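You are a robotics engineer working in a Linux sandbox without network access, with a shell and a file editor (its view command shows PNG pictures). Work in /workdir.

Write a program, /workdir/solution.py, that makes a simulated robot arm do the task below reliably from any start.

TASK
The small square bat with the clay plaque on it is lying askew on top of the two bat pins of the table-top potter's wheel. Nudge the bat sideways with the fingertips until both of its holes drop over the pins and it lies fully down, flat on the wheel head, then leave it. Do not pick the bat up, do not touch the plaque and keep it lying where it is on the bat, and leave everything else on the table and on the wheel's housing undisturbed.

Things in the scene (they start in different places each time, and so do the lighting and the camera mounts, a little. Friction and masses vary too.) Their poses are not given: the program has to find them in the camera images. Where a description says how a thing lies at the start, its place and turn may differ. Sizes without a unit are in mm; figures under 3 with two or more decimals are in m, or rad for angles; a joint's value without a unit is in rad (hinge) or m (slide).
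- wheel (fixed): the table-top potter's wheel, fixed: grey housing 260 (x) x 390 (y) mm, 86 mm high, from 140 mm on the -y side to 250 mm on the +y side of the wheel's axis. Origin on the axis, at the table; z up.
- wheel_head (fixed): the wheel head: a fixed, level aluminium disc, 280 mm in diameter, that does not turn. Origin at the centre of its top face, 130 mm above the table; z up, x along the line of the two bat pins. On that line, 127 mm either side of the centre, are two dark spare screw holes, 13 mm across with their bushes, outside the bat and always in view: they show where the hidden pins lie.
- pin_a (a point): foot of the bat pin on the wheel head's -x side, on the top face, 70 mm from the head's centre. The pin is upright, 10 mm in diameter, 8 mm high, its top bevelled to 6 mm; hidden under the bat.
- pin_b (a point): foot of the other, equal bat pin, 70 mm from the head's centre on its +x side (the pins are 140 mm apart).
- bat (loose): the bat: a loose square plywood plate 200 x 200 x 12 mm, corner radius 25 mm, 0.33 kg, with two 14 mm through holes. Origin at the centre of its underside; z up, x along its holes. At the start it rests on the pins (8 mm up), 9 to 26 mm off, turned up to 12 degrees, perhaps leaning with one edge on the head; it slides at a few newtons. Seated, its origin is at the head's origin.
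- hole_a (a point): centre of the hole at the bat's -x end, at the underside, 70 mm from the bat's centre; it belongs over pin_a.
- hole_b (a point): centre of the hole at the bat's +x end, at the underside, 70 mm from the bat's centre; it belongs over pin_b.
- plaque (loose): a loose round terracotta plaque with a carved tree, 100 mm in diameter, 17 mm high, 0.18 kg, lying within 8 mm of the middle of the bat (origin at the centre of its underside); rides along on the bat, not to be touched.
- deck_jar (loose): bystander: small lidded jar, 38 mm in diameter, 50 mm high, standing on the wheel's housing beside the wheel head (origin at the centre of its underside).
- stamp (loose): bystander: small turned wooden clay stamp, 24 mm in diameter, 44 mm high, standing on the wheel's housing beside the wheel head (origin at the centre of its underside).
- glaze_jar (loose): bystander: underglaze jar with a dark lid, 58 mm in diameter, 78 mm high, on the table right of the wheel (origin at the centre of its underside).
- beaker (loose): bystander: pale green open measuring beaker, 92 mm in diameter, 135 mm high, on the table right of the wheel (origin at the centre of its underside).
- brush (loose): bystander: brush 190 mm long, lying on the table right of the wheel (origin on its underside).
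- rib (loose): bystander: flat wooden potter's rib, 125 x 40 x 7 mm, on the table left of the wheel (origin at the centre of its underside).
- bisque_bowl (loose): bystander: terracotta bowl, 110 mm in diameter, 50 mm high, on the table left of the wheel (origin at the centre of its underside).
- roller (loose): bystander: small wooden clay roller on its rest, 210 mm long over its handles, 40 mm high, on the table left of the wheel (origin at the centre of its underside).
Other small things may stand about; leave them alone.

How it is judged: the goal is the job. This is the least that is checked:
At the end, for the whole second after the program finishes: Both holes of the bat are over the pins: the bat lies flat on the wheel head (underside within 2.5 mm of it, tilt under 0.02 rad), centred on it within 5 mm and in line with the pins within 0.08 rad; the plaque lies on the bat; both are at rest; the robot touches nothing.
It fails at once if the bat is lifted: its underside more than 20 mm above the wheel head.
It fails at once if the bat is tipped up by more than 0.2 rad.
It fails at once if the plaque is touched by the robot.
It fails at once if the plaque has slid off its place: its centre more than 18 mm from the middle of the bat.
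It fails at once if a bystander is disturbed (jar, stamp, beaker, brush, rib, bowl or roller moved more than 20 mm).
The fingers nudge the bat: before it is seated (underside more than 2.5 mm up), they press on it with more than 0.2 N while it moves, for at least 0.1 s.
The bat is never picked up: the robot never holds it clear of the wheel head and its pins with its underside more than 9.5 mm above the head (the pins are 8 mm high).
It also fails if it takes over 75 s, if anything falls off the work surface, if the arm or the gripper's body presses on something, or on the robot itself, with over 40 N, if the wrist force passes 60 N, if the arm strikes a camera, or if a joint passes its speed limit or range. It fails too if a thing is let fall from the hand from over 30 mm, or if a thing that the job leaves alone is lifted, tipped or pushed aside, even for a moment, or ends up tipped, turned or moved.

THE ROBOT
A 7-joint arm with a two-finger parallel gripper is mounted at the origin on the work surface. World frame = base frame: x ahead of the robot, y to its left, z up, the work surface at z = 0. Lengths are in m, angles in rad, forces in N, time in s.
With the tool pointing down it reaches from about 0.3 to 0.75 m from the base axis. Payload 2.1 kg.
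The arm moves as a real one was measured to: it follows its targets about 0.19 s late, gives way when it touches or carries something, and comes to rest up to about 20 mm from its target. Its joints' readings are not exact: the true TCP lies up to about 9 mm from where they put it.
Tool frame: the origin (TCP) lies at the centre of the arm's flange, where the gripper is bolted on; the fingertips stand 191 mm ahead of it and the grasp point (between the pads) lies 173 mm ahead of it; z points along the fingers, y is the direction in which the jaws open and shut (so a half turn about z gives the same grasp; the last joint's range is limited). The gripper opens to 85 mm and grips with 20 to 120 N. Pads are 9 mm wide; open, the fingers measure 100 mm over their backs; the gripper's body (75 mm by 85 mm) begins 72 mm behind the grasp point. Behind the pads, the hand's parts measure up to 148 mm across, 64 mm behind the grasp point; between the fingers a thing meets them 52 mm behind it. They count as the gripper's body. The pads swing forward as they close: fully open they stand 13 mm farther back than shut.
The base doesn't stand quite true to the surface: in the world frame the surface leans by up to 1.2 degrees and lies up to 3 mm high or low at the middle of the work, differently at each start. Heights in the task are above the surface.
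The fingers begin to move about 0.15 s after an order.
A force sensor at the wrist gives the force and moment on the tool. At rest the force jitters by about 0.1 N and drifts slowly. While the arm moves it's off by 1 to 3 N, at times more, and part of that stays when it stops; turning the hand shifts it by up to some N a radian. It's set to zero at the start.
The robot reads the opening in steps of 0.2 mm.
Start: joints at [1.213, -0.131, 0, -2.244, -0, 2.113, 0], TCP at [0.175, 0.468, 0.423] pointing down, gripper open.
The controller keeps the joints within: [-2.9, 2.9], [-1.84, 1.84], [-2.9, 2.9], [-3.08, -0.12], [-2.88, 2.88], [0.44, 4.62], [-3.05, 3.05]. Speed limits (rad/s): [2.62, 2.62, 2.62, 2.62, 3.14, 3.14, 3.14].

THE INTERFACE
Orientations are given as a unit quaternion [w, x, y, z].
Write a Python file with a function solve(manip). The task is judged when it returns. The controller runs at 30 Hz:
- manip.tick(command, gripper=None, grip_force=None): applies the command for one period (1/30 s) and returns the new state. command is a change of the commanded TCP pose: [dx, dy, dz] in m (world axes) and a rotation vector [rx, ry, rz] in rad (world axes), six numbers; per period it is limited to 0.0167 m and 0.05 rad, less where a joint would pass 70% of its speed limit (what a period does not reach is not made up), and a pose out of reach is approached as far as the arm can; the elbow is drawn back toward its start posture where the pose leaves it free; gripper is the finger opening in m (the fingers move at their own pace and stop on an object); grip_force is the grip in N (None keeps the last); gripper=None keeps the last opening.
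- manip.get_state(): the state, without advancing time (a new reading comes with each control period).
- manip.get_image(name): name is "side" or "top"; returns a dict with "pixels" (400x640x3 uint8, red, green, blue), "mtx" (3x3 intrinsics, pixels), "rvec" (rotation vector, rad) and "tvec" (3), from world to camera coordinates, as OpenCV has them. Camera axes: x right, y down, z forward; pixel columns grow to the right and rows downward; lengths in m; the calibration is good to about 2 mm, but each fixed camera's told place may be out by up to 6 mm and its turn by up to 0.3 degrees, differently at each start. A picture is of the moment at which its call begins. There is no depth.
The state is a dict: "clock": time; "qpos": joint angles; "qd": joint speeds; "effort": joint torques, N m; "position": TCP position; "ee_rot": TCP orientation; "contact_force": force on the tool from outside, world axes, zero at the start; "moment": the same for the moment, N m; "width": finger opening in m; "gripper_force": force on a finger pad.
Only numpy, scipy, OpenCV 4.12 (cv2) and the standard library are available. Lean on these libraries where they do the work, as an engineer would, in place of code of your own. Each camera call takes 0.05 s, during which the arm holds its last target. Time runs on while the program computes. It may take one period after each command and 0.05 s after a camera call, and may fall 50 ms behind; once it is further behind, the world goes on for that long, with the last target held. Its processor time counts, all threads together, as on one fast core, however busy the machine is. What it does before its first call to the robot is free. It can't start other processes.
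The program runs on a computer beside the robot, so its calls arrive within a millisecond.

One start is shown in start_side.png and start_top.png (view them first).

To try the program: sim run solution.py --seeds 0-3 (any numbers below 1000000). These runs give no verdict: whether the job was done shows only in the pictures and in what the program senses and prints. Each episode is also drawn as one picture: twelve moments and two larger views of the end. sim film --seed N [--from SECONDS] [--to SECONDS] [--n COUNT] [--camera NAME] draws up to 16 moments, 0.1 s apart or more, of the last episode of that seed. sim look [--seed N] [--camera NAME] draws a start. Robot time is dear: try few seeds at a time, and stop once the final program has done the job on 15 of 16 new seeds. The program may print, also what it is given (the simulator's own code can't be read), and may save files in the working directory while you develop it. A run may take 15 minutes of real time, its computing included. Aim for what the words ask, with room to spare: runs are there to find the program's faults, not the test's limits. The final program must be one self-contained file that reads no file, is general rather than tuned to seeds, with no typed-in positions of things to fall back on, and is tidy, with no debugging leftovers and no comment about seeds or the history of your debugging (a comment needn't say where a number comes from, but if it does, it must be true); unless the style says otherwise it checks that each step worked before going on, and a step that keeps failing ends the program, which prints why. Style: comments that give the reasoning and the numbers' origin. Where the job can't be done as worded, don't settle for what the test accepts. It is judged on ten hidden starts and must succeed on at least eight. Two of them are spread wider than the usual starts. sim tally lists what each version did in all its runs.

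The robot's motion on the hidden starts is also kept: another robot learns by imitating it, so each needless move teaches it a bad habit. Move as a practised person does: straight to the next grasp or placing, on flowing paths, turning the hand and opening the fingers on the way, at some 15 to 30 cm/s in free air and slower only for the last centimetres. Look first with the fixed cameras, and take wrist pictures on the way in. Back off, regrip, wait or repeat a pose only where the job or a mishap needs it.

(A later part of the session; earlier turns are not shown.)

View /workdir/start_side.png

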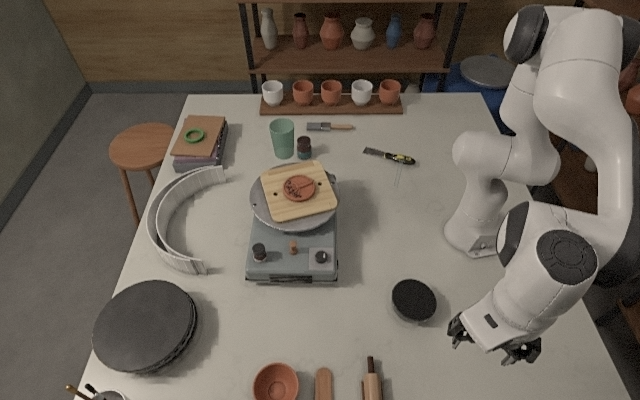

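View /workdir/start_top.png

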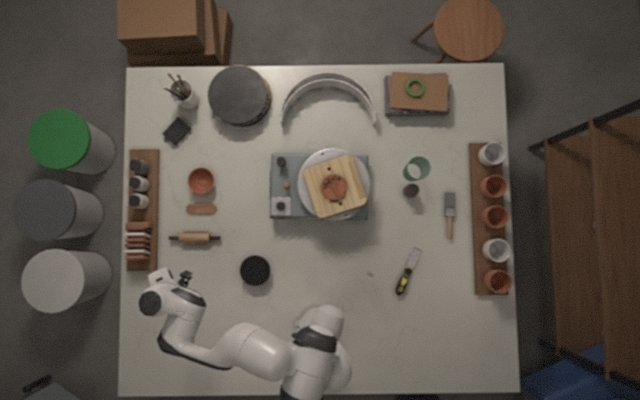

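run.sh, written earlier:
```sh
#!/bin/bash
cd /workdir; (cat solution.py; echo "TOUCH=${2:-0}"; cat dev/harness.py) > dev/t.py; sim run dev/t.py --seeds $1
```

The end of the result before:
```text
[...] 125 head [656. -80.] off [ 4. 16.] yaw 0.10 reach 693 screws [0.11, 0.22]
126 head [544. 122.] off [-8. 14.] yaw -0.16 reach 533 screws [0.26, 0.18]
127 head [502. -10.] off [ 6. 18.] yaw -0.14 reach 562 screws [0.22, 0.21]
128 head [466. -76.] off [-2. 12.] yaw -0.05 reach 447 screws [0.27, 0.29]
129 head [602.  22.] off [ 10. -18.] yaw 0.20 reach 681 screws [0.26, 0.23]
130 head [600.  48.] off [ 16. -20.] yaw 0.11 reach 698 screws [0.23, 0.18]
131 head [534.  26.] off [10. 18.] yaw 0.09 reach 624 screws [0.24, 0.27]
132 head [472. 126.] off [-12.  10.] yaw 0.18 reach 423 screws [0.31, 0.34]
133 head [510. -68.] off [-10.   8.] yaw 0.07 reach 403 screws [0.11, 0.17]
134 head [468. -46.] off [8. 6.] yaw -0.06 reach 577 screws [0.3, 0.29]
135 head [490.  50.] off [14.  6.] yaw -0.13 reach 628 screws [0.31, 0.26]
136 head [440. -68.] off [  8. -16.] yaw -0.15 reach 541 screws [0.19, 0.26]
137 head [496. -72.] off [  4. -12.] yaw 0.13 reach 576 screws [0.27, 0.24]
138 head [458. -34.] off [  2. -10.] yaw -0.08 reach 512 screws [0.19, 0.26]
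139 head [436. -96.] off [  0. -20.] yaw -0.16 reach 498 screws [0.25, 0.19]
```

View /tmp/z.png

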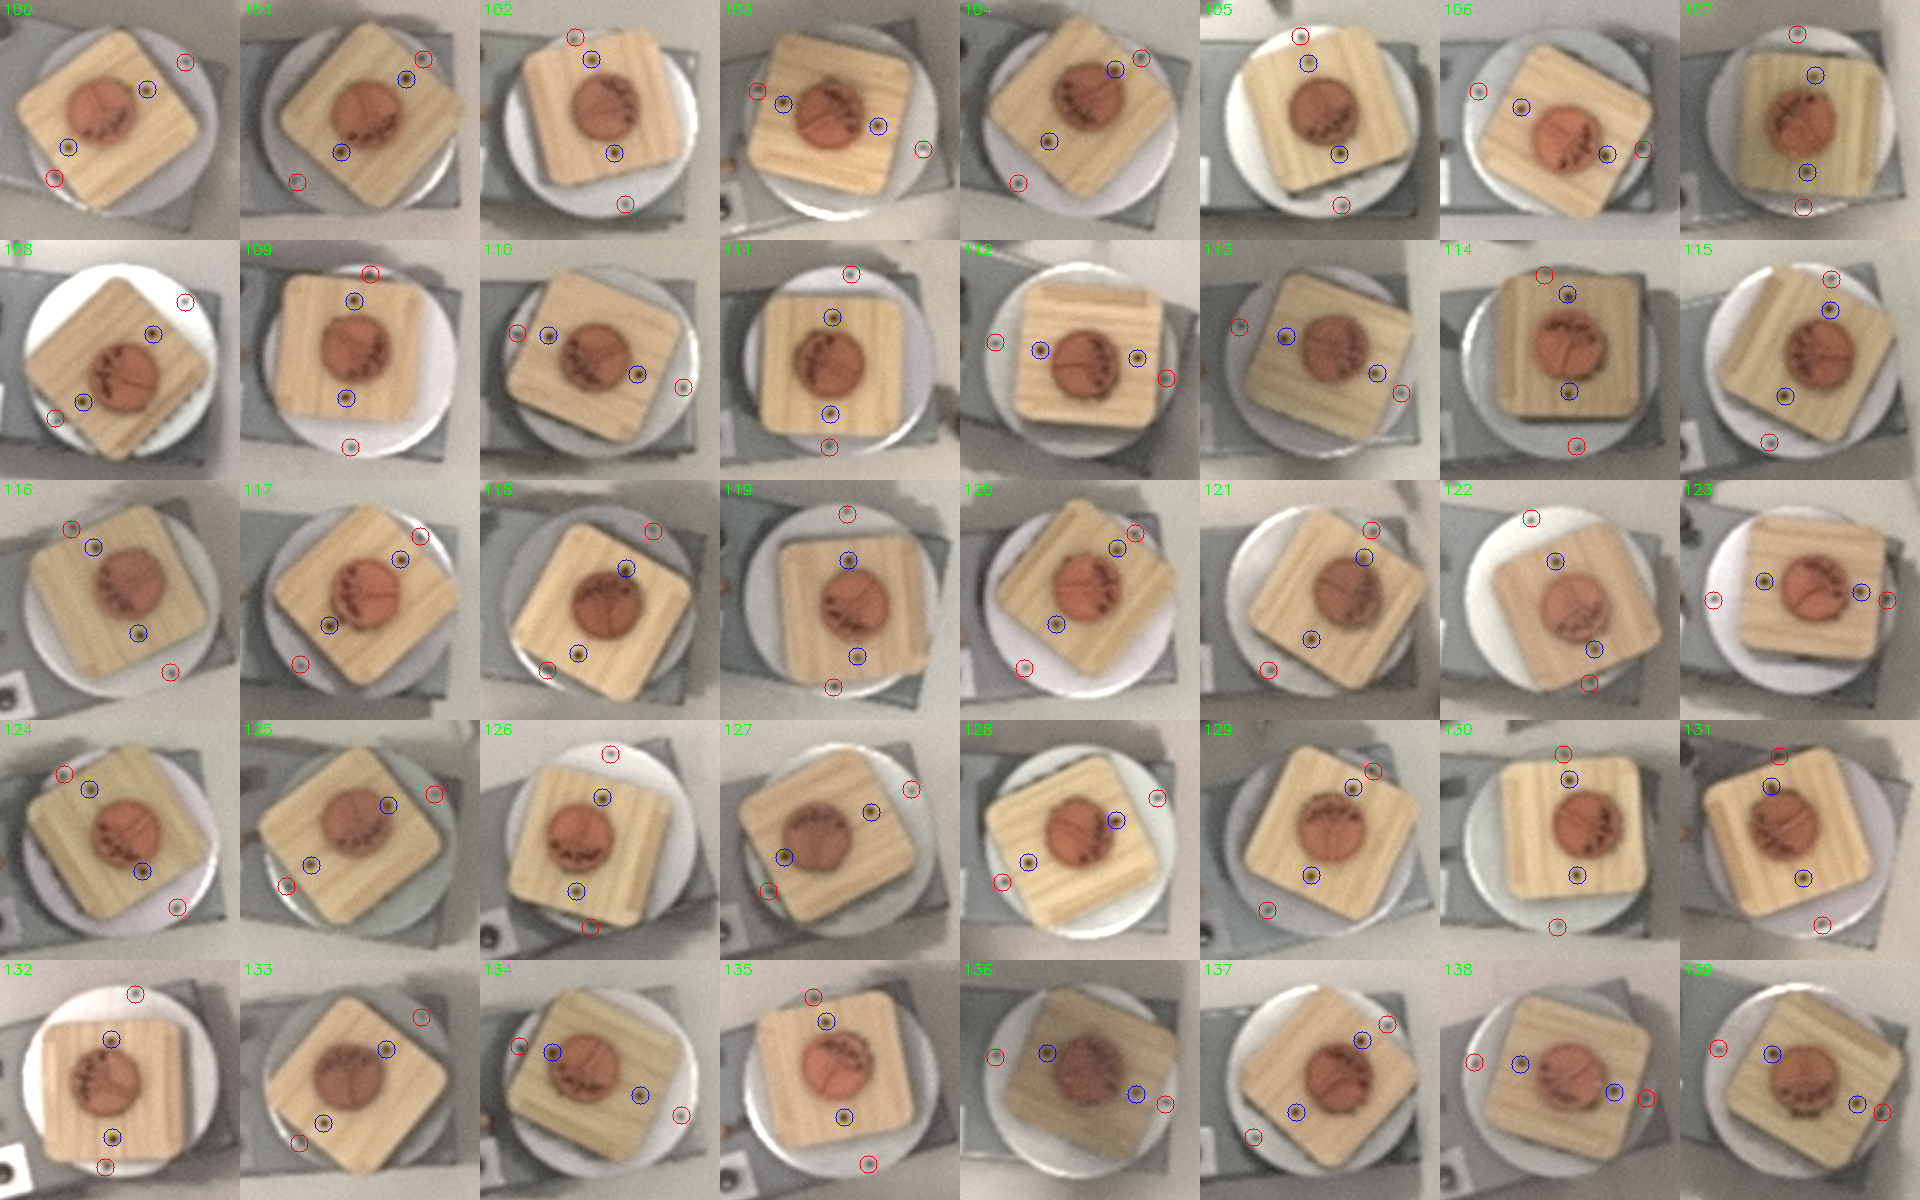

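```bash
cd /workdir; sed -i 's/rim + 0.6 \* sum(window/rim + 1.2 * sum(window/; s/cam.find_spot(self.head_points(screw), 0.006)/cam.find_spot(self.head_points(screw), 0.008)/' solution.py; python3 dev/screen.py | awk '{print $1,$(NF-1),$NF}' | tr '\n' ' '; python3 dev/v3.py | cut -c1-130; rm data/r_*; for s in 107 114 123 120; do dev/run.sh $s 0; done; python3 dev/plot.py | cut -d' ' -f1,8-
```

```text
100 [0.2, 0.21] 101 [0.35, 0.17] 102 [0.26, 0.23] 103 [0.2, 0.24] 104 [0.33, 0.34] 105 [0.26, 0.36] 106 [0.31, 0.25] 107 [0.26, 0.2] 108 [0.33, 0.15] 109 [0.34, 0.33] 110 [0.34, 0.22] 111 [0.38, 0.26] 112 [0.19, 0.24] 113 [0.19, 0.28] 114 [0.12, 0.26] 115 [0.31, 0.32] 116 [0.3, 0.24] 117 [0.26, 0.2] 118 [0.17, 0.17] 119 [0.35, 0.23] 120 [0.29, 0.26] 121 [0.25, 0.29] 122 [0.19, 0.33] 123 [0.35, 0.32] 124 [0.31, 0.26] 125 [0.11, 0.22] 126 [0.26, 0.18] 127 [0.22, 0.21] 128 [0.27, 0.29] 129 [0.26, 0.23] 130 [0.23, 0.18] 131 [0.24, 0.27] 132 [0.31, 0.34] 133 [0.11, 0.17] 134 [0.3, 0.29] 135 [0.31, 0.26] 136 [0.19, 0.26] 137 [0.27, 0.24] 138 [0.19, 0.26] 139 [0.25, 0.19] 0 t 0.55 0.006 0.053 [ 529.4 -119.5  130.5 1129.3    8.2    1.2] [  14.    15.9    7.2 -198.3  -53.9   -0.9] [0.  0.  0.  0.3 0.2 
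1 t 0.56 0.007 0.056 [ 506.3  -41.9  128.9 2849.7   -2.2    8.2] [-13.8  17.4   6.9  13.6 -63.   -1.4] [-0.  -0.  -0.  -0.3  0.3 -
2 t 0.62 0.006 0.056 [ 531.7 -102.   130.7 3287.7    7.5   -3.5] [  11.2    5.5    7.7 -148.6  -67.8   -0.7] [-0.   0.   0.  -0.6 
3 t 0.42 0.005 0.043 [ 533.5  -44.7  131.1 1082.6   -5.8  -10.8] [-16.7  13.7   7.    2.  -72.5  -0.5] [-0.   0.   0.   0.  -1.  -
4 t 0.42 0.004 0.044 [662.8 -51.3 126.3 863.4  -0.3   5. ] [-16.8  -2.1   7.9   0.3  80.1  -1.8] [ 0.   0.1  0.2  0.5 -0.1 -0.3] [
5 t 0.43 0.005 0.045 [554.4 151.6 131.3 195.7   6.4   1.9] [  -9.3  -17.8    6.8 -111.2   70.9    0.5] [ 0.  -0.  -0.  -0.6  0.6 -
6 t 0.45 0.005 0.046 [ 480.6  -84.6  129.9 2009.7   -4.5    6.6] [-15.8  14.6   7.1 144.4 -64.7  -1.1] [ 0.1 -0.1  0.1 -0.5  0.  -
7 t 0.43 0.005 0.053 [ 532.6   66.6  131.1 1831.3    7.9   -6.4] [ 15.7  -1.2   8.3 -91.5 -66.9  -2.2] [ 0.1  0.   0.1 -0.5  1.5 -
seed 107: ran (8.67 s, 0.21 s of it while the program computed)
  peaks (forces smoothed over 0.04 s; joint_speed as a share of its limit): {'wrist_N': 2.01, 'joint_speed': 0.2}
  printed:
    nudge 1: both holes dropped; holes 2.0 and 2.8 mm from their pins, bat 1.3 mm up, tilt 0.018 rad
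    the bat is seated
    head [ 597.7    8.   126.3 3173.8  -11.5   -4.4] bat0 [  10.2   11.8    7.3 -109.1  -65.1   -0.1] sighted [-1.1  2.  -6.3] t 7.4
    data/r_60_1.pkl
seed 107 drawn, picture: /workdir/pics/film_24_107.png
1 run
seed 114: ran (10.93 s, 0.2 s of it while the program computed)
  peaks (forces smoothed over 0.04 s; joint_speed as a share of its limit): {'wrist_N': 1.8, 'joint_speed': 0.27}
  printed:
    nudge 1: both holes dropped; holes 1.9 and 1.2 mm from their pins, bat 1.1 mm up, tilt 0.007 rad
    the bat is seated
    head [ 600.    16.5  131.  3328.1   -7.3   -2.9] bat0 [ -16.6   14.1    7.2 -180.6  -54.9   -0.7] sighted [-3.1 -0.5 -4.2] t 9.6
    data/r_60_2.pkl
seed 114 drawn, picture: /workdir/pics/film_25_114.png
1 run
seed 123: ran (9.77 s, 0.23 s of it while the program computed)
  peaks (forces smoothed over 0.04 s; joint_speed as a share of its limit): {'wrist_N': 2.64, 'joint_speed': 0.27}
  printed:
    nudge 1: both holes dropped; holes 0.8 and 1.4 mm from their pins, bat 0.5 mm up, tilt 0.010 rad
    the bat is seated
    head [ 654.8  -44.   128.8 1575.1    4.1   -1.3] bat0 [ -17.5  -13.7    6.9 -111.3   82.2   -1.7] sighted [ 0.4  0.7 -7.2] t 8.5
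    data/r_65_-4.pkl
seed 123 drawn, picture: /workdir/pics/film_26_123.png
1 run
seed 120: ran (10.59 s, 0.12 s of it while the program computed)
  peaks (forces smoothed over 0.04 s; joint_speed as a share of its limit): {'wrist_N': 2.08, 'joint_speed': 0.26}
  printed:
    nudge 1: both holes dropped; holes 3.1 and 2.5 mm from their pins, bat 1.4 mm up, tilt 0.011 rad
    the bat is seated
    head [ 554.  -176.3  126.7 2446.2  -17.8    7.1] bat0 [-18.1  -4.8   7.7  -5.7  72.4  -1.5] sighted [ 0.9 -0.6 -6.7] t 9.3
    data/r_55_-18.pkl
seed 120 drawn, picture: /workdir/pics/film_27_120.png
1 run
data/r_55_-18.pkl -5.9] push z 5.2..8.3 vmax 0.32 q7 0.31 q4 -2.54 -1.35
data/r_60_1.pkl [  2.8 -19.9] push z 4.7..10.6 vmax 0.29 q7 0.18 q4 -2.64 -2.24
data/r_60_2.pkl 0.9 -9.7] push z 4.9..7.3 vmax 0.31 q7 0.20 q4 -2.36 -1.22
data/r_65_-4.pkl push z 5.7..8.4 vmax 0.33 q7 1.94 q4 -2.51 -1.48
```

```bash
cd /workdir; for f in 60_1 60_2 65_-4 55_-18; do echo $f; python3 dev/show.py data/r_$f.pkl; done; python3 dev/plaque2.py; python3 dev/replay.py
```

View /workdir/pics/film_25_114.png

```bash
cd /workdir; cat solution.py | sed -n '440,900p'
```

```text
60_1
4.04 push holes [10.8 19.4  9.9  3.8] h [7.7 7.8] tx -64 hand [  137.1    28.5     7.6 -3253.3] err [ 1.5  2.6 -1.7] gap [19.1 19. ] F [-3.1 -0.8 -0.1] m0.10 b sw-15 85ms
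4.28 push holes [10.6 19.5  9.8  4. ] h [7.5 7.7] tx -63 hand [  128.3    19.3    10.6 -3247.7] err [-0.5 -3.7  2.9] gap [11.2 11.7] F [-2.8  0.3  0.6] m0.10 b sw-30 103ms
4.51 push holes [10.7 19.6  9.8  4. ] h [7.6 7.5] tx -63 hand [  120.5    19.9     6.1 -3252.6] err [-1.5 -0.4 -0.8] gap [3.6 3.7] F [-2.5  0.2 -0.3] m0.10 b sw-30 105ms
4.74 push holes [ 8.5 20.4  7.4  2.9] h [7.8 7.6] tx -62 hand [  116.8    18.7     5.2 -3252.9] err [-0.5  0.4 -1.3] gap [1.5 2.8] F [-3.7 -0.8  0.3] m0.09 b sw-30 101ms
4.97 push holes [ 6.9 21.2  5.7  2.2] h [7.7 6.3] tx -60 hand [  114.4    16.8     6.1 -3251.3] err [ 0.4 -0.2 -0.1] gap [0.2 2.6] F [-3.8  0.   0. ] m0.09 b sw-15 59ms
5.21 push holes [ 2.6 23.   0.9  1.1] h [7.7 2.3] tx   1 hand [  111.     16.3     5.6 -3259.2] err [-0.7  0.7 -0.5] gap [0.5 4.1] F [-2.9 -0.   0.1] m0.17 b sw157 109ms
5.44 push holes [ 1.7 22.7  0.1  1.1] h [7.6 1.9] tx   1 hand [  109.     16.1     5.7 -3261.3] err [-0.9  0.4 -0.4] gap [-0.5  2.8] F [-4.4 -0.4  0.7] m0.17 b sw155 114ms
5.67 push holes [-0.5 19.  -1.4  2.8] h [6.8 1.5] tx   2 hand [  109.2    19.5     5.8 -3180. ] err [ 1.   1.1 -0.2] gap [-0.2  7. ] F [-3.9  0.5  0.2] m0.17 b sw116 113ms
5.91 push holes [-1.7  7.8 -1.8  2.6] h [5.3 1.8] tx   4 hand [  106.6    22.2     5.8 -3114.6] err [ 0.1  1.  -0.2] gap [-0.3  5.6] F [-3.7  0.2 -0.2] m0.17 b sw37 88ms
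6.14 push holes [-0.7 -0.9 -0.7  2.1] h [0.6 2. ] tx -14 hand [  104.7    24.9     6.2 -3063.3] err [-0.7  1.4  0.2] gap [-1.7  3.6] F [-2.5 -0.  -0.7] m0.14 a sw-21 69ms
7.28 with holes [-1.2 -1.5 -1.3  2.5] h [0.5 2. ] tx -15 hand [  116.6    30.     76.7 -3064.5] err [-0.8 -0.1  6.7] gap [11.4 15.9] F [-2.8 -0.1  0.3] m0.12 a sw-29 62ms
60_2
4.90 push holes [-15.4  26.9 -17.8   1.3] h [7.5 8.3] tx -51 hand [ -136.6    48.7     7.1 -3320.5] err [-0.6  1.7 -2. ] gap [19.5 19. ] F [-0.8 -2.7  0.2] m0.12 b sw115 99ms
5.13 push holes [-15.3  26.8 -17.7   1.4] h [7.3 8.4] tx -54 hand [ -132.5    42.1     7.3 -3324.2] err [-2.3 -0.3 -0.3] gap [14.1 14.1] F [-1.5 -2.6  0. ] m0.13 b sw91 100ms
5.37 push holes [-14.1  26.  -16.4   0.5] h [7.9 7.9] tx -51 hand [ -123.9    36.6     7.  -3319.3] err [ 0.3 -0.9  0.1] gap [6.4 5.9] F [-0.8 -2.1 -0.6] m0.12 b sw92 102ms
5.60 push holes [-10.5  23.9 -12.8  -1.6] h [7.7 7.7] tx -52 hand [ -120.4    35.      6.7 -3321.8] err [-0.8  1.7  0.3] gap [6.5 6.2] F [-0.9 -2.9  0.4] m0.12 b sw138 87ms
5.83 push holes [-7.5 17.3 -9.  -3.7] h [8.1 7.9] tx -54 hand [ -117.2    27.2     6.9 -3296. ] err [-0.5 -1.8  0.6] gap [5.6 5.9] F [-1.1 -3.4  0.4] m0.11 a sw132 94ms
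6.07 push holes [-5.6 14.8 -6.8 -3.5] h [8.1 8.2] tx -54 hand [ -115.8    23.2     6.8 -3264.5] err [-0.8 -0.9  0.7] gap [6.3 5.6] F [-0.7 -2.2  0.7] m0.10 a sw115 93ms
6.30 push holes [-3.8 11.3 -4.5 -2.5] h [8.1 7.7] tx -51 hand [ -114.4    18.7     6.7 -3238.4] err [-0.5 -0.5  0.6] gap [6.2 6.1] F [-0.6 -2.6  0.9] m0.06 a sw86 96ms
6.53 push holes [-2.2  7.7 -2.6 -2. ] h [8.2 8.3] tx -54 hand [ -113.2    13.      6.1 -3208.2] err [-0.3 -1.1  0.1] gap [6.3 6.1] F [-0.7 -2.7  0.3] m0.08 a sw61 70ms
6.77 push holes [-0.1  7.1 -0.2  1.6] h [8.2 2.3] tx   8 hand [ -111.8     7.6     5.9 -3181.5] err [ 0.3 -1.9 -0.2] gap [6.7 6.8] F [-0.7 -2.9  0. ] m0.21 b sw39 97ms
7.00 push holes [-0.1  6.6 -0.2  1.6] h [9.6 2.1] tx   9 hand [ -111.5     4.9     5.2 -3165.4] err [ 0.2 -1.4 -0.8] gap [6.8 5.7] F [-1.4 -2.7 -0. ] m0.22 b sw36 96ms
7.23 push holes [-0.1  6.9 -0.2  1.5] h [9.4 2. ] tx   9 hand [ -111.4     2.9     4.9 -3156.8] err [ 0.  -1.  -1.1] gap [7.2 5.1] F [-1.  -2.3  0.1] m0.23 b sw38 69ms
7.47 push holes [-0.   6.4 -0.1  1.1] h [9.1 2.5] tx   7 hand [ -111.7     1.6     5.6 -3145.7] err [-0.5 -0.2 -0.4] gap [8.  4.9] F [-0.8 -2.6 -0.4] m0.23 b sw38 91ms
7.70 push holes [0.3 5.4 0.2 1.6] h [9.5 1.7] tx   8 hand [ -111.4    -0.7     5.7 -3134.4] err [-0.3 -0.3 -0.3] gap [8.  4.9] F [-0.8 -2.7  0.1] m0.23 b sw27 92ms
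7.93 push holes [0.7 3.8 0.7 1.5] h [9.9 2.1] tx   6 hand [ -111.4    -2.7     5.8 -3122.1] err [-0.5 -0.2 -0.2] gap [8.6 5.3] F [-0.5 -2.3  0.1] m0.23 b sw16 107ms
8.17 push holes [1.1 3.  1.  1.3] h [9.5 2.3] tx   7 hand [ -110.9    -5.1     5.6 -3111.4] err [-0.3 -0.5 -0.4] gap [8.8 5. ] F [-0.4 -2.4 -0.2] m0.24 b sw12 78ms
8.40 push holes [ 1.  -2.3  1.   0.9] h [3.3 0.4] tx  10 hand [ -110.5    -7.3     5.4 -3099.1] err [-0.  -0.7 -0.6] gap [7.5 5.7] F [-1.2 -1.2 -0.4] m0.20 b sw-22 72ms
9.53 with holes [ 1.1 -1.5  1.1  0.6] h [1.5 0.7] tx   5 hand [ -122.8     0.4    78.3 -3096.5] err [-1.7 -0.9  8.3] gap [20.2 17.5] F [-1.5 -1.7  1.4] m0.22 b sw-15 71ms
65_-4
5.37 push holes [-17.1  -6.1 -17.9 -21.3] h [8.  8.4] tx  82 hand [-144.3  -20.     6.9 -107. ] err [-2.2  0.4 -2.2] gap [20.3 20.5] F [-0.  -1.1 -0. ] m0.09 a sw-30 92ms
5.60 push holes [-17.   -6.2 -17.8 -21.2] h [7.9 8.4] tx  82 hand [-134.   -19.4    8.4 -110.7] err [ 1.3 -1.8  0.8] gap [10.4 10.1] F [-0.3 -1.   0.7] m0.09 a sw-30 101ms
5.83 push holes [-15.3  -4.2 -16.7 -24.1] h [7.8 8.2] tx  77 hand [-127.6  -14.8    7.1 -107.9] err [1.  0.1 0.3] gap [3.7 6.9] F [-0.2 -1.1  0.2] m0.09 a sw-30 106ms
6.07 push holes [-12.3  -3.4 -13.9 -24.4] h [7.3 7.6] tx  79 hand [-125.   -13.5    7.  -113.8] err [-1.5 -0.6  0.6] gap [4.  7.4] F [-0.7 -2.5  0.8] m0.09 a sw-30 108ms
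6.30 push holes [ -5.5  -2.2  -7.3 -24.7] h [6.8 7.4] tx  76 hand [-118.4  -11.9    6.9 -124.5] err [ 0.5 -0.7  0.7] gap [4.1 7.5] F [ 0.2 -1.4  0.9] m0.07 a sw-15 105ms
6.53 push holes [ -0.5   0.6  -2.9 -25.3] h [1.7 7.3] tx  14 hand [-113.8   -9.7    5.8 -136.9] err [ 1.5  0.1 -0.3] gap [3.4 7.9] F [ 0.2 -1.4  0.8] m0.16 a sw186 107ms
6.77 push holes [ -0.2   0.5  -2.5 -24.9] h [1.4 7. ] tx  12 hand [-113.7   -9.6    5.7 -134.9] err [-0.4  0.7 -0.4] gap [3.7 8.1] F [-0.2 -2.6  1.3] m0.16 a sw182 106ms
7.00 push holes [  1.5   1.1   0.4 -16. ] h [1.7 7.6] tx  10 hand [-113.9  -11.2    6.2  -36. ] err [-2.4  2.4  0.1] gap [ 4.5 12.5] F [-0.6 -3.  -0.7] m0.16 a sw122 108ms
7.23 push holes [0.4 0.3 0.4 0.5] h [-0.1  0.3] tx   6 hand [-110.9  -17.1    5.7   52.2] err [-0.6 -0.3 -0.3] gap [4.  8.7] F [-1.  -1.  -0.2] m0.04 a sw-1 105ms
8.37 with holes [ 0.7 -0.3  0.7  1.3] h [0.1 0.8] tx   8 hand [-122.1  -23.2   77.7   54.9] err [ 1.5 -1.   7.7] gap [16.  20.1] F [-1.4 -0.5  1.7] m0.02 a sw-11 97ms
55_-18
5.49 push holes [-18.   -4.6 -18.   -4.7] h [7.8 8.1] tx  71 hand [ -142.2   -27.2     6.9 -3143.4] err [-1.  -0.1 -2.6] gap [19.1 19.2] F [ 1.1 -1.7  0.1] m0.16 a sw0 55ms
5.72 push holes [-18.   -4.6 -18.   -4.7] h [7.9 8.1] tx  71 hand [ -135.4   -25.7     8.3 -3142.3] err [-1.3 -0.6  0.6] gap [12.4 12.4] F [ 0.9 -1.7  0.6] m0.16 a sw0 59ms
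5.96 push holes [-16.8  -3.8 -16.8  -5.5] h [8. 8.] tx  69 hand [ -125.4   -23.4     7.2 -3145.7] err [ 1.5 -0.3  0.3] gap [3.7 2.9] F [ 1.1 -2.2 -0.1] m0.15 a sw0 76ms
6.19 push holes [-14.6  -2.  -14.6  -6.2] h [7.8 8.1] tx  68 hand [ -122.7   -21.7     7.3 -3142.9] err [-1.5  0.   0.8] gap [3.9 1.3] F [ 2.1 -2.9  0.5] m0.15 a sw4 73ms
6.42 push holes [-9.4 -2.  -9.5 -6.9] h [7.6 8.2] tx  64 hand [ -117.6   -20.8     7.1 -3146.8] err [-1.4  0.1  0.9] gap [3.9 1.1] F [ 2.  -2.8  0.5] m0.15 a sw0 56ms
6.66 push holes [-3.6 -1.9 -3.7 -6.1] h [6.1 8. ] tx  61 hand [ -111.9   -21.3     6.7 -3139.7] err [ 0.2 -1.2  0.6] gap [4.1 1.1] F [ 2.3 -2.8  0.4] m0.14 a sw-15 84ms
6.89 push holes [ 0.3 -0.5  0.1 -6.7] h [1.8 8.9] tx  -7 hand [ -108.3   -20.1     5.8 -3151.9] err [ 1.1 -0.8 -0.3] gap [4.2 1. ] F [ 1.3 -1.4  0.1] m0.17 a sw44 80ms
7.12 push holes [ 0.7 -1.1  0.5 -7. ] h [2.3 9.4] tx  -6 hand [ -107.7   -19.7     5.9 -3160. ] err [ 0.2 -0.4 -0.1] gap [3.7 1.5] F [ 1.3 -2.6  0.1] m0.17 a sw42 88ms
7.36 push holes [ 2.1 -1.6  2.  -6.4] h [2.1 9.7] tx  -8 hand [ -108.    -20.6     5.9 -3123.8] err [-1.2  0.2 -0.2] gap [6.8 2. ] F [ 1.6 -2.9  0. ] m0.17 a sw34 104ms
7.59 push holes [ 3.4 -2.9  3.4 -2.6] h [3.2 8.8] tx  -7 hand [ -107.2   -22.      6.  -3088.9] err [-1.5  0.4 -0. ] gap [7.9 3.3] F [ 1.9 -3.2  0.3] m0.03 a sw-3 111ms
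7.83 push holes [ 3.4 -3.9  3.3  0.1] h [2.7 4.3] tx -11 hand [ -106.1   -24.1     5.6 -3052. ] err [-0.5 -1.  -0.4] gap [7.9 2.3] F [ 1.8 -2.2  0.4] m0.03 a sw-29 97ms
8.06 push holes [ 2.3 -2.9  2.3  1. ] h [1.7 3. ] tx  -9 hand [ -106.    -23.4     5.2 -3101. ] err [ 0.2 -1.7 -0.8] gap [4.5 3.3] F [ 0.2 -1.8  0. ] m0.03 a sw-28 82ms
9.19 with holes [ 1.7 -2.6  1.6  1.9] h [0.8 2. ] tx  -7 hand [ -119.1   -28.     78.  -3095.3] err [-1.  -1.3  8.1] gap [17.2 15.9] F [ 0.4 -1.5  1.2] m0.02 a sw-32 106ms
data/r_55_-18.pkl start top/side [1.2 4. ] [1.4 3.9] end [nan nan] [2.3 2.8]
data/r_60_1.pkl start top/side [  1.1 -12.5] [  1.3 -11.5] end [  2.  -12.5] [  1.4 -13.2]
data/r_60_2.pkl start top/side [-1.5 -3.2] [-0.8 -2.4] end [nan nan] [-0.4 -1.8]
data/r_65_-4.pkl start top/side [-3.1  2.1] [-4.1  2.7] end [nan nan] [-4.1  2.7]
data/r_55_-18.pkl [6.4 7.  7.  4.9] [ 554.  -176.3  126.7 2446.2  -17.8    7.1] [-18.1  -4.8   7.7  -5.7  72.4  -1.5]
  start top [0.8 1.2 1.  0.4]
  start side [ 0.  -0.  -0.1  0.7]
   [7.8 7.9 8.  7.8 7.6 6.1 1.8 2.3 2.1 3.2 2.7 1.7 0.8] 
   [8.1 8.1 8.  8.1 8.2 8.  8.9 9.4 9.7 8.8 4.3 3.  2. ] 
   [ 1.6 -0.4  1.4 32.  -6.8 -8.5]
  end top [0. 0. 0. 0.] [0 0 0 0]
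  end side [0.2 0.2 0.2 0.3] [13 13 13 13]
data/r_60_1.pkl [7.  7.  7.  6.1] [ 597.7    8.   126.3 3173.8  -11.5   -4.4] [  10.2   11.8    7.3 -109.1  -65.1   -0.1]
  start top [-0.2  1.2 -0.4  0.7]
  start side [ 0.2 -0.3  0.2  0.2]
   [7.7 7.5 7.6 7.8 7.7 7.7 7.6 6.8 5.3 0.6 0.5] 
   [7.8 7.7 7.5 7.6 6.3 2.3 1.9 1.5 1.8 2.  2. ] 
   [ -1.3   0.5   1.3  28.7 -14.5 -10.7]
  end top [0.  2.3 0.5 0.5] [ 0  4 13 13]
  end side [ 0.3 -0.1 -0.   0.1] [12 13 13 13]
data/r_60_2.pkl [6.3 7.  7.  6.3] [ 600.    16.5  131.  3328.1   -7.3   -2.9] [ -16.6   14.1    7.2 -180.6  -54.9   -0.7]
  start top [0.  0.5 0.7 0.2]
  start side [ 1.2 -0.2  0.7  0.1]
   [7.5 7.3 7.9 7.7 8.1 8.1 8.1 8.2 8.2 9.6 9.4 9.1 9.5 9.9 9.5 3.3 1.5] 
   [8.3 8.4 7.9 7.7 7.9 8.2 7.7 8.3 2.3 2.1 2.  2.5 1.7 2.1 2.3 0.4 0.7] 
   [ 1.1 -0.4  1.1 15.5  4.9  5.7]
  end top [ 1.2 -0.1  0.   0. ] [ 1 13  0  0]
  end side [-0.1  0.1  0.  -0.1] [13 13 13 13]
data/r_65_-4.pkl [5.  6.3 7.  7. ] [ 654.8  -44.   128.8 1575.1    4.1   -1.3] [ -17.5  -13.7    6.9 -111.3   82.2   -1.7]
  start top [-0.6  0.3 -0.3  0.8]
  start side [ 0.4  0.2  0.2 -0.1]
   [ 8.   7.9  7.8  7.3  6.8  1.7  1.4  1.7 -0.1  0.1] 
   [8.4 8.4 8.2 7.6 7.4 7.3 7.  7.6 0.3 0.8] 
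   [ 0.7  0.5  0.5 11.   8.3 -4.9]
  end top [0.3 0.  0.  0.7] [13  0  0  5]
  end side [-0.2 -0.5  0.1 -0.6] [13 13 13 13]
```

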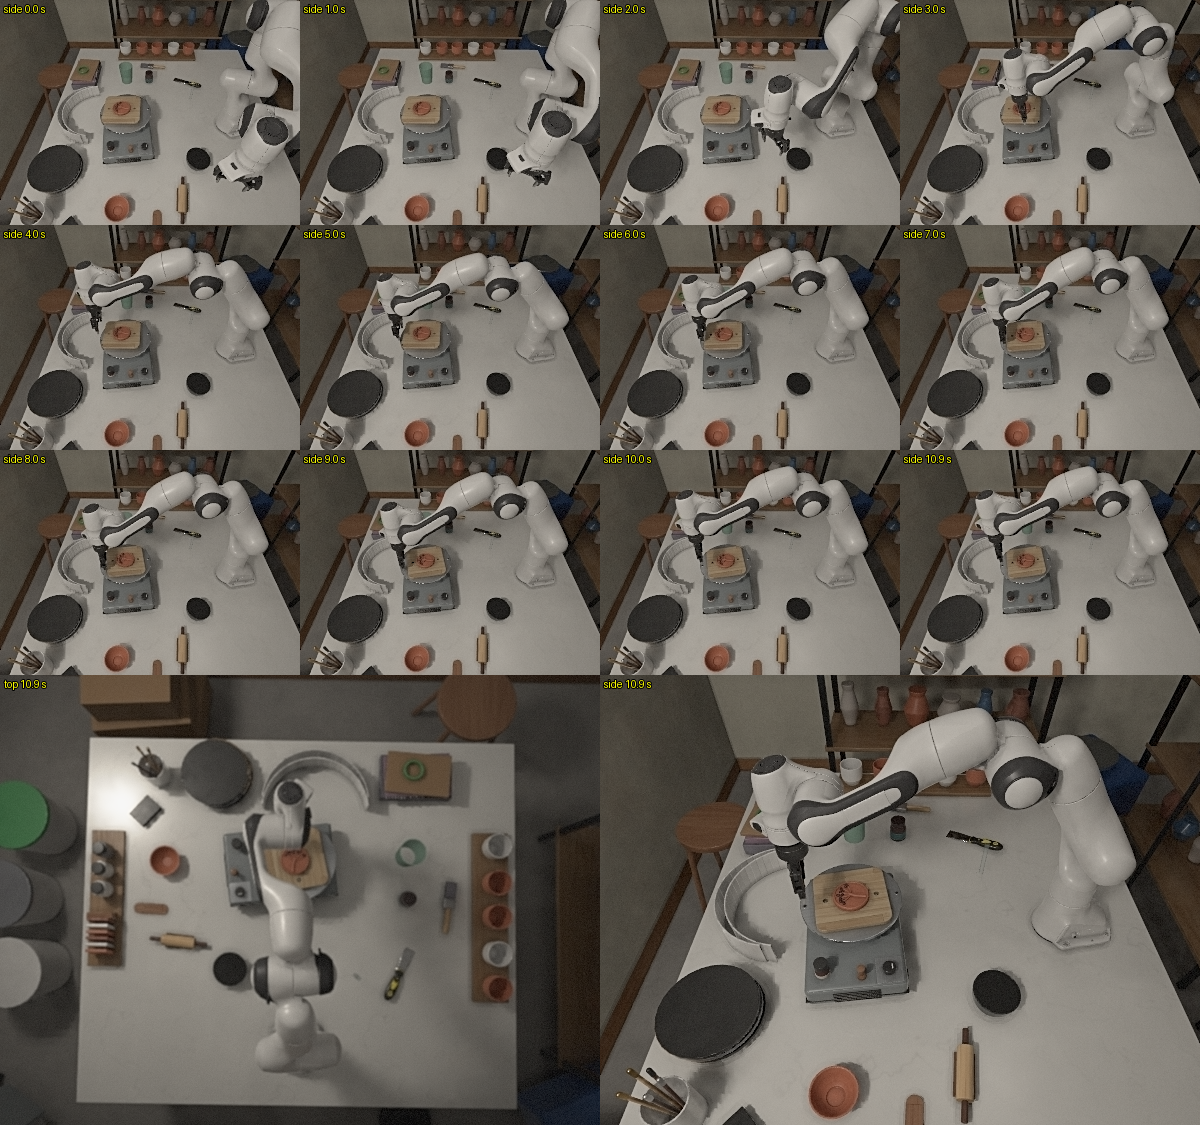

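```text
                model, uv, normal, slope = self.see_outline(cam, reach)
                good = free[cam] & (slope > 0.4 * self.slope[cam])
                sights.append((cam, model, uv, normal, good / 0.4))
            if sum(np.count_nonzero(sight[-1]) for sight in sights) < 15:
                self.bat = before
                return False
            # Away from its hole, a pin holds the bat up; that fixes the depth in a single view.
            away = np.linalg.norm(holes(self.bat) - PINS, axis=1) > 0.007
            give = np.where(away, 0.0007, 0.01)

            def misfits(bat):
                self.bat = bat
                return np.r_[self.misfits(sights), (heights(bat) - PIN_H) / give]

            self.bat = fit(misfits, self.bat, before, np.array([0.005] * 3 + [0.05, 0.1, 0.05]))
        return True

    def caught(self):
        """For each hole, whether it has dropped over its pin.

        A hole drops within 4 mm of its pin (7 mm in radius, less the 3 mm of the pin's top).
        """
        off = np.linalg.norm(holes(self.bat) - PINS, axis=1)
        return (off < 0.005) & (heights(self.bat) < 0.0052)

    def seated(self):
        """With one hole still on its pin, the middle would be 4.7 mm up and the tilt 0.047."""
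        return self.caught().all() and self.bat[2] < 0.0045 and np.hypot(*self.bat[4:]) < 0.022


# ---------------------------------------------------------------- where and how to push

GRIP_MU = 0.6       # a cautious figure for a pad on plywood
GOOD_LEVER = 0.035  # about a pin; swinging the bat round it then takes 3 to 6 N


def placings(bat):
    """Pairs of places, all round the bat, where both open fingertips touch its edge."""
    angles = np.arange(720) * np.pi / 360
    edge, out = nearest_edge(bat, bat[:2] + HEAD_R * np.c_[np.cos(angles), np.sin(angles)])
    ring = edge + TIP_R * out
    first, ahead = ring[::6], ring[(np.arange(0, 720, 6)[:, None] + np.arange(180)) % 720]
    match = abs(np.linalg.norm(ahead - first[:, None], axis=2) - SPAN).argmin(1)
    return np.stack([first, ahead[np.arange(len(first)), match]], axis=1)


def levers(bat, tips, hole):
    """For each placing, the better fingertip's lever for squaring the bat about a hole."""
    edge, out = nearest_edge(bat, tips)
    arm = edge - holes(bat)[hole]
    pressing = np.sign(bat[3]) * moment(arm, out)
    return np.max(pressing + 0.4 * GRIP_MU * abs(moment(arm, left(out))), axis=-1)


def margins(bat, tips, pivots, shifts, swings):
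    """How firmly each placing (rows) can carry the bat through each move (columns).

    A move shifts a pivot point and swings the bat about it. Friction at the bat's supports
    (the pins, and the edge it leans on) sets the force and moment needed. The margin is the
    sine of the angle by which that lies inside what the fingertips can give without slipping
    or pulling; it is negative outside.
    """
    leaning = abs(bat[1]) / (BAT_HALF + abs(bat[1]))
    supports = np.r_[PINS, [bat[:2] + [0, np.sign(bat[1]) * BAT_HALF]]]
    loads = np.r_[(1 - leaning) * (1 + bat[0] / PINS[:, 0]) / 2, leaning]
    slides = shifts[:, None] + swings[:, None, None] * left(supports - pivots[:, None])
    drag = loads[:, None] * unit(slides)
    need = unit(np.c_[drag.sum(1), moment(supports - bat[:2], drag).sum(1) / BAT_HALF])

    edge, out = nearest_edge(bat, tips)
    pushes = np.concatenate([s * GRIP_MU * left(out) - out for s in (-1, 1)], axis=1)
    rays = np.dstack([pushes, moment(np.tile(edge, (1, 2, 1)) - bat[:2], pushes) / BAT_HALF])
    i, j = np.nonzero(1 - np.eye(4))
    faces = unit(np.cross(rays[:, i], rays[:, j]))
    bounding = (faces @ rays.transpose(0, 2, 1)).min(2) > -1e-6
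    return np.where(bounding[..., None], faces @ need.T, 1).min(1)


def best_moves(bat, tips, caught):
    """The best move for each placing: its merit (above 0 is sound), pivot, shift and swing."""
    yaw, count = bat[3], len(tips)
    if caught.any():
        hole = heights(bat).argmin()
        merit = levers(bat, tips, hole) / 0.3 - 0.08
        return (merit, np.tile(holes(bat)[hole], (count, 1)), np.zeros((count, 2)),
                np.full(count, -yaw))
    # Bring either hole to its pin, leaving none, some or all of the turn for afterwards.
    extra = np.copysign([0.015, 0.03, 0.06], yaw)
    rest = np.tile(np.r_[np.linspace(0, yaw, 9), yaw + extra, -extra], 2)
    hole = np.repeat([0, 1], len(rest) // 2)
    pivots, swings = holes(bat)[hole], rest - yaw
    shifts = PINS[hole] - pivots
    margin = margins(bat, tips, pivots, shifts, swings)
    lever = np.stack([levers(bat, tips, k) for k in (0, 1)], axis=1)[:, hole]
    # Up to 0.012 rad left over is under 2 mm at the other hole, which then drops as well.
    needs_another = (abs(rest) > 0.012) & ((lever < GOOD_LEVER) | (rest * yaw < 0))
    merit = np.minimum(margin, 0.12) + 0.15 * margin - 0.15 * needs_another - 0.4 * abs(rest)
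    k = merit.argmax(1)
    return merit.max(1), pivots[k], shifts[k], swings[k]


def carried(points, pivot, shift, swing):
    return pivot + shift + spin(points - pivot, swing)


def choose_contact(scene, arm):
    """The hand pose at which the next nudge meets the bat, and the way in to it.

    The way in is a change of pose that takes the fingertips a unit of length nearer the edge.
    """
    bat = scene.bat
    tips = placings(bat)
    middles, normals = tips.mean(1), nearest_edge(bat, tips)[1]
    merit, *moves = best_moves(bat, tips, scene.caught())
    # The fingertips may land a placing further along. Astride a corner that would also bring
    # one in long before the other. Beyond the head's rim stand the bystanders.
    merit = (np.roll(merit, 1) + merit + np.roll(merit, -1)) / 3
    merit -= 0.15 * (1 - np.sum(normals[:, 0] * normals[:, 1], axis=1))
    merit -= 3 * np.maximum(np.linalg.norm(tips, axis=2).max(1) - HEAD_R, 0)
    merit -= 0.05 * np.linalg.norm(middles - arm.pose[:2], axis=1)   # of equals, the nearer
    k = merit.argmax()

    # Come in along the push, but within 30 degrees of square to the edge.
    inward = -unit(normals[k].sum(0))
    push = carried(middles[k], *(part[k] for part in moves)) - middles[k]
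    inward = spin(inward, np.clip(np.arctan2(moment(inward, push), inward @ push), -0.5, 0.5)
                  * (normals[k, 0] @ normals[k, 1]))
    inward /= np.min(-normals[k] @ inward)

    point = np.r_[middles[k], PUSH_Z]
    world = scene.head_points(point)
    bearing = np.arctan2(world[1], world[0]) - scene.head[3]
    # Half a turn gives the same fingertips. Turn little, and keep the last joint well inside
    # its 3.05 rad; with the tool pointing down that joint stands at bearing less yaw.
    across = left(tips[k, 1] - tips[k, 0])
    yaws = np.arctan2(across[1], across[0]) + np.pi * np.arange(-4, 5)
    last_joint = abs(bearing - yaws)
    yaw = yaws[np.argmin(abs(yaws - arm.pose[3]) + 0.8 * last_joint + 10 * (last_joint > 2.6))]
    # Near either end of the arm's reach, lean the hand about the line of its fingertips, which
    # keeps them level and draws the wrist (0.285 m above them) back into easy range.
    reach = np.hypot(*world[:2])
    facing = np.cos(bearing - yaw)
    lean = (np.clip(reach, 0.35, 0.72) - reach) / 0.285 * facing / max(facing ** 2, 0.5)
    lean = np.clip(lean, -0.35, 0.35)
    point[:2] -= BAT_T * abs(lean) * inward   # leaning fingers meet the edge above their tips
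    return np.r_[point, yaw, lean], np.r_[inward, 0, 0, 0]


# ---------------------------------------------------------------- the arm

class Arm:
    """Holds the point between the fingertips to a wanted pose (x, y, z, yaw, lean) on the head.

    The arm trails its target on springs, and joint friction leaves it some 6 mm short: too much
    for a 12 mm edge. So the target is set ahead by what damping and friction will take, and a
    gentle PI loop removes the rest. With the arm's delay, much higher gains make it swing.
    """

    # Fitted to the arm's joint torques over a logged move: springs and dampers on the joints
    # and on the flange's pose, the joints' friction (N m), and the delay of a command.
    JOINT_SPRING = np.diag([40.0, 30, 50, 25, 35, 25, 10])
    JOINT_DAMPER = np.diag([4.0, 6, 5, 5, 3, 2, 1])
    TOOL_SPRING = np.diag([400.0, 400, 400, 15, 15, 15])
    TOOL_DAMPER = np.diag([37.0, 37, 37, 2, 2, 2])
    FRICTION = np.array([1.0, 1.15, 0.75, 0.9, 0.8, 0.45, 0.52])
    DELAY = 0.115
    GAIN, INTEGRAL = 0.5, 1.5
    FF, EPS, BACK = 0.8, 0.02, 1.5

    def __init__(self, manip, scene):
        self.manip, self.scene = manip, scene
        self.state = manip.get_state()
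        self.target = self.state["position"].copy(), tool_rotation(self.state)
        self.offset = np.zeros(3)    # true place of the hand less the joints' account of it
        self.sighted = np.zeros(3)   # the latest measure of that; offset eases over to it
        self.wound = np.zeros(6)
        self.pose, self.velocity = np.r_[self.tip(), -scene.head[3], 0], np.zeros(5)
        self.pose[3] = self.yaw()
        self.is_sighted = False
        self.clock = self.state["clock"]

    def tip(self):
        world = self.state["position"] + self.offset + tool_rotation(self.state).apply(TIP)
        return (world - self.scene.head[:3]) @ turn(*self.scene.head[3:])

    def yaw(self):
        x_axis = tool_rotation(self.state).apply([1, 0, 0])
        yaw = np.arctan2(x_axis[1], x_axis[0]) - self.scene.head[3]
        return yaw + 2 * np.pi * round((self.pose[3] - yaw) / (2 * np.pi))

    def measured(self):
        return np.r_[self.tip(), self.yaw(), self.pose[4]]

    def force(self):
        return np.array(self.state["contact_force"])

    def elapsed(self):
        """Time since the last step began."""
        return max(self.manip.get_state()["clock"] - self.clock, 0.0)

    def in_world(self, pose):
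        """The fingertips' place and the tool's rotation, as the joints should report them."""
        return (self.scene.head_points(pose[:3]) - self.offset,
                Rotation.from_euler("xyz", [np.pi, pose[4], pose[3] + self.scene.head[3]]))

    def lead(self, velocity):
        """How far ahead (shift and turn) the target must be to drive the tips at a velocity."""
        origins, axes = joints(self.state["qpos"])
        flange, tip = (np.c_[np.cross(axes, point - origins), axes].T for point in (
            self.state["position"], self.state["position"] + tool_rotation(self.state).apply(TIP)))
        speeds = np.linalg.pinv(tip) @ velocity
        torque = ((self.JOINT_DAMPER + flange.T @ self.TOOL_DAMPER @ flange) @ speeds
                  + self.FF * self.FRICTION * np.tanh(speeds / self.EPS))
        return tip @ np.linalg.solve(self.JOINT_SPRING + flange.T @ self.TOOL_SPRING @ flange, torque)

    def step(self, pose, ahead, velocity):
        """One period of following: pose is wanted now; ahead and velocity after the delay."""
        dt = min(self.elapsed(), 0.15)
        state = self.state = self.manip.get_state()
        self.pose, self.velocity, self.clock = pose, velocity, state["clock"]
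        self.offset += (self.sighted - self.offset) * min(dt / 0.15, 1)
        tip, rotation = self.in_world(pose)
        tool = tool_rotation(state)
        error = np.r_[tip - state["position"] - tool.apply(TIP), (rotation * tool.inv()).as_rotvec()]
        bound = np.repeat([0.004, 0.02], 3)   # so that a fast move doesn't wind it up
        self.wound = np.clip(self.wound + self.INTEGRAL * dt * np.clip(error, -bound, bound),
                             -6 * bound, 6 * bound)
        tip, rotation = self.in_world(ahead)
        motion = np.r_[turn(*self.scene.head[3:]) @ velocity[:3],
                       velocity[3] * UP - velocity[4] * rotation.apply([0, 1, 0])]
        fix = self.lead(motion + self.BACK * error) + self.GAIN * error + self.wound
        rotation = Rotation.from_rotvec(fix[3:]) * rotation
        shift = tip + fix[:3] - rotation.apply(TIP) - self.target[0]
        twist = (rotation * self.target[1].inv()).as_rotvec()
        # Stay within a period's limits, or the controller's target would part from this one.
        share = 1 / max(1, np.linalg.norm(shift) / 0.016, np.linalg.norm(twist) / 0.048)
        self.target = (self.target[0] + share * shift,
                       Rotation.from_rotvec(share * twist) * self.target[1])
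        self.state = self.manip.tick(share * np.r_[shift, twist])

    def glide(self, goal, speed):
        """One period of easing toward a goal that may change, at a speed of the fingertips."""
        dt = min(self.elapsed(), 0.15)
        pose = self.pose + self.velocity * dt
        way = goal - pose
        length = max(np.linalg.norm(way[:2]), abs(way[3]) * SPAN / 2, 1e-6)
        wanted = way * min(speed / length, 5)
        wanted[2] = 2.5 * way[2]
        velocity = self.velocity + 0.4 * (wanted - self.velocity)
        velocity[2] = wanted[2]   # so that the height never overshoots
        self.step(pose, pose + self.DELAY * velocity, velocity)

    def follow(self, path):
        """Run along a path, yielding the time after each period."""
        start = self.manip.get_state()["clock"]
        while (t := self.manip.get_state()["clock"] - start) < path.duration:
            ahead = path(t + self.DELAY)
            self.step(path(t), ahead, (path(t + self.DELAY + 0.03) - ahead) / 0.03)
            yield t

    def cap(self):
        """Rim of the wrist's cap in the world, by the joints' account."""
        wrist = tool_rotation(self.state).as_matrix() @ turn(-self.state["qpos"][6])
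        return self.state["position"] + CAP @ wrist.T

    def sight(self):
        """Measure the hand's offset from one picture of the cap per camera, a period apart.

        The pale fingertips hardly show, but the dark cap, on the same axis, does. Yields after
        each picture, so that the arm can keep moving.
        """
        rows, shifts, contrasts = [], [], []
        for cam in self.scene.cams:
            rim = self.cap()
            cam.shoot()
            shift, contrast = cam.find_disc(rim)
            middle = rim.mean(0)
            rows.append((cam.project(middle + 0.005 * np.eye(3)) - cam.project(middle)).T / 0.005)
            shifts.append(shift)
            contrasts.append(contrast)
            yield True
        offset, misfit = np.linalg.lstsq(np.vstack(rows), np.concatenate(shifts))[:2]
        if min(contrasts) > 12 and misfit[0] < 4 and np.linalg.norm(offset) < 0.022:
            self.sighted, self.is_sighted = offset, True


class Path:
    """Eased moves through poses; each begins before the last has ended, rounding the corner."""

    def __init__(self, start, legs):
        """legs: (pose, mean speed, overlap in s with the leg before)."""
        self.start, self.legs, self.duration = start, [], Arm.DELAY
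        for pose, speed, overlap in legs:
            change = pose - start
            span = max(np.linalg.norm(change[:3]) / speed, abs(change[3:]).max() / 0.9, 0.45)
            begin = self.duration - overlap
            self.legs.append((begin, span, change))
            start, self.duration = pose, begin + span

    def __call__(self, t):
        pose = self.start.copy()
        for begin, span, change in self.legs:
            u = np.clip((t - begin) / span, 0, 1)
            pose += u * u * (3 - 2 * u) * change
        return pose


# ---------------------------------------------------------------- the job

def raised(pose, z):
    return np.r_[pose[:2], z, pose[3:]]


def approach(arm, scene, beside):
    """Fly over and come down beside the bat; False if the fingers land on top of it."""
    # A mean of 0.2 m/s peaks at 0.3 m/s.
    path = Path(arm.pose, [(raised(beside, TRAVEL_Z), 0.2, 0), (beside, 0.065, 0.35)])
    descent = path.legs[1][0]
    sighting, rest = iter(()), arm.force()
    for t in arm.follow(path):
        if not next(sighting, False) and not arm.is_sighted:
            # Sight the hand late, where its error is what it will be at the bat: just before
            # it comes down, or before the cap leaves a picture.
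            cap = arm.cap() + scene.head_points(path(t + 0.4)[:3]) - scene.head_points(arm.pose[:3])
            near = np.linalg.norm(arm.pose[:2]) < 0.25
            leaving = near and not all(cam.frames(cap, 14) for cam in scene.cams)
            if t < descent + 0.5 and (leaving or t > descent - 0.25):
                sighting = arm.sight()
        height = arm.tip()[2]
        if height > 0.04:
            rest = arm.force()
        elif (arm.force() - rest)[2] > 5:   # above the 3 N by which a moving arm misreads
            if height > 0.008:
                return False
            # That was the head itself: the surest measure of the height there is.
            arm.sighted[2] -= height
            arm.offset[2] -= height
            arm.pose, arm.velocity = raised(arm.pose, 0.002), np.zeros(5)
            break
        if t > path.duration - 0.1:   # run on into the push without a halt
            break
    return True


def push(arm, scene, contact, inward):
    """Close in on the bat and steer it onto the pins; returns why the push ended."""
    rest, load, began = arm.force(), np.zeros(3), arm.clock
    # Until the bat is seen to stir, keep going in: the fingertips' place is not known well.
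    goal, speed = contact + STAND_OFF * inward, 0.035
    still, stirred = None, False
    while arm.clock - began < 8:   # twice what a long push takes
        for _ in range(4):
            arm.glide(goal, speed)
            force = arm.force() - rest
            load += 0.3 * (force - load)   # smoothed, to let knocks pass
            if force[2] > 4 + 0.5 * np.hypot(*force[:2]) and goal[2] < contact[2] + 0.003:
                goal[2] += 0.001   # a fingertip grazes the head
            if np.linalg.norm(load) > 10:   # sliding takes 1 to 3 N
                return "blocked" if stirred else TOO_LOW
        hand = arm.measured()
        if not scene.track(arm.state):
            return "the bat is hidden"
        bat, caught = scene.bat, scene.caught()
        if caught.all():
            return "both holes dropped"
        tips = fingertips(hand)
        edge, normals = nearest_edge(bat, tips)
        gap = np.min(np.sum((tips - edge) * normals, axis=1)) - TIP_R
        if gap < 0.003 - STAND_OFF:
            return TOO_HIGH
        if still is None:
            still = holes(bat)
        stirred = stirred or abs(holes(bat) - still).max() > 0.001

        merit, pivot, shift, swing = (part[0] for part in best_moves(bat, tips[None], caught))
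        # Slow enough at the end that the bat moves 2 mm, its play on the pins, between looks.
        remaining = np.linalg.norm(carried(tips, pivot, shift, swing) - tips, axis=1).max()
        speed = np.clip(1.3 * remaining, 0.009, 0.022)
        if not stirred:
            speed = max(speed, min(2 * gap, 0.035))
            continue
        if merit < (-0.03 if caught.any() else -0.45):
            return "the bat can't be steered from here"
        if caught.any():   # aim a little past, to take up the play; the second pin will stop it
            shift, swing = -0.001 * normals.mean(0), swing + np.copysign(0.04, swing)
        # The hand makes the move that the bat has to make.
        goal = np.r_[carried(hand[:2], pivot, shift, swing), goal[2], hand[3] + swing, goal[4]]
    return "too slow"


def withdraw(arm, inward):
    """Ease off the edge first, lest the pads drag it up, then rise clear."""
    arm.pose = arm.measured()
    arm.wound[:2] = 0   # what it gathered pressing on the bat
    beside = arm.pose - 0.012 * inward
    path = Path(arm.pose, [(beside, 0.04, 0), (raised(beside, TRAVEL_Z), 0.1, 0.2)])
    for _ in arm.follow(path):
        pass


TOO_LOW, TOO_HIGH, LANDED = "stopped by the head's rim", "passed over the bat", "landed on the bat"


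def seat_bat(manip):
    scene = Scene(manip)
    arm = Arm(manip, scene)
    height, stand_off = PUSH_Z, STAND_OFF
    for count in range(1, MAX_NUDGES + 1):
        contact, inward = choose_contact(scene, arm)
        contact[2] = height
        # The last 3 mm of the descent are left to the way in, above the deck jar's top.
        if approach(arm, scene, raised(contact - stand_off * inward, height + 0.003)):
            outcome = push(arm, scene, contact, inward)
        else:
            outcome = LANDED
        withdraw(arm, inward)
        if not scene.track(arm.state):
            raise Failure("the bat is no longer to be seen")
        off = np.linalg.norm(holes(scene.bat) - PINS, axis=1)
        print(f"nudge {count}: {outcome}; holes {1000 * off[0]:.1f} and {1000 * off[1]:.1f} mm "
              f"from their pins, bat {1000 * scene.bat[2]:.1f} mm up, "
              f"tilt {np.hypot(*scene.bat[4:]):.3f} rad")
        if scene.seated():
            return
        if arm.clock > LAST_START:
            break
        height += {TOO_LOW: 0.003, TOO_HIGH: -0.003}.get(outcome, 0)
        stand_off += 0.008 * (outcome == LANDED)
    raise Failure(f"the bat is still not down after {count} nudges")


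def solve(manip):
    try:
        seat_bat(manip)
        print("the bat is seated")
    except Failure as failure:
        print(f"stopped: {failure}")
```

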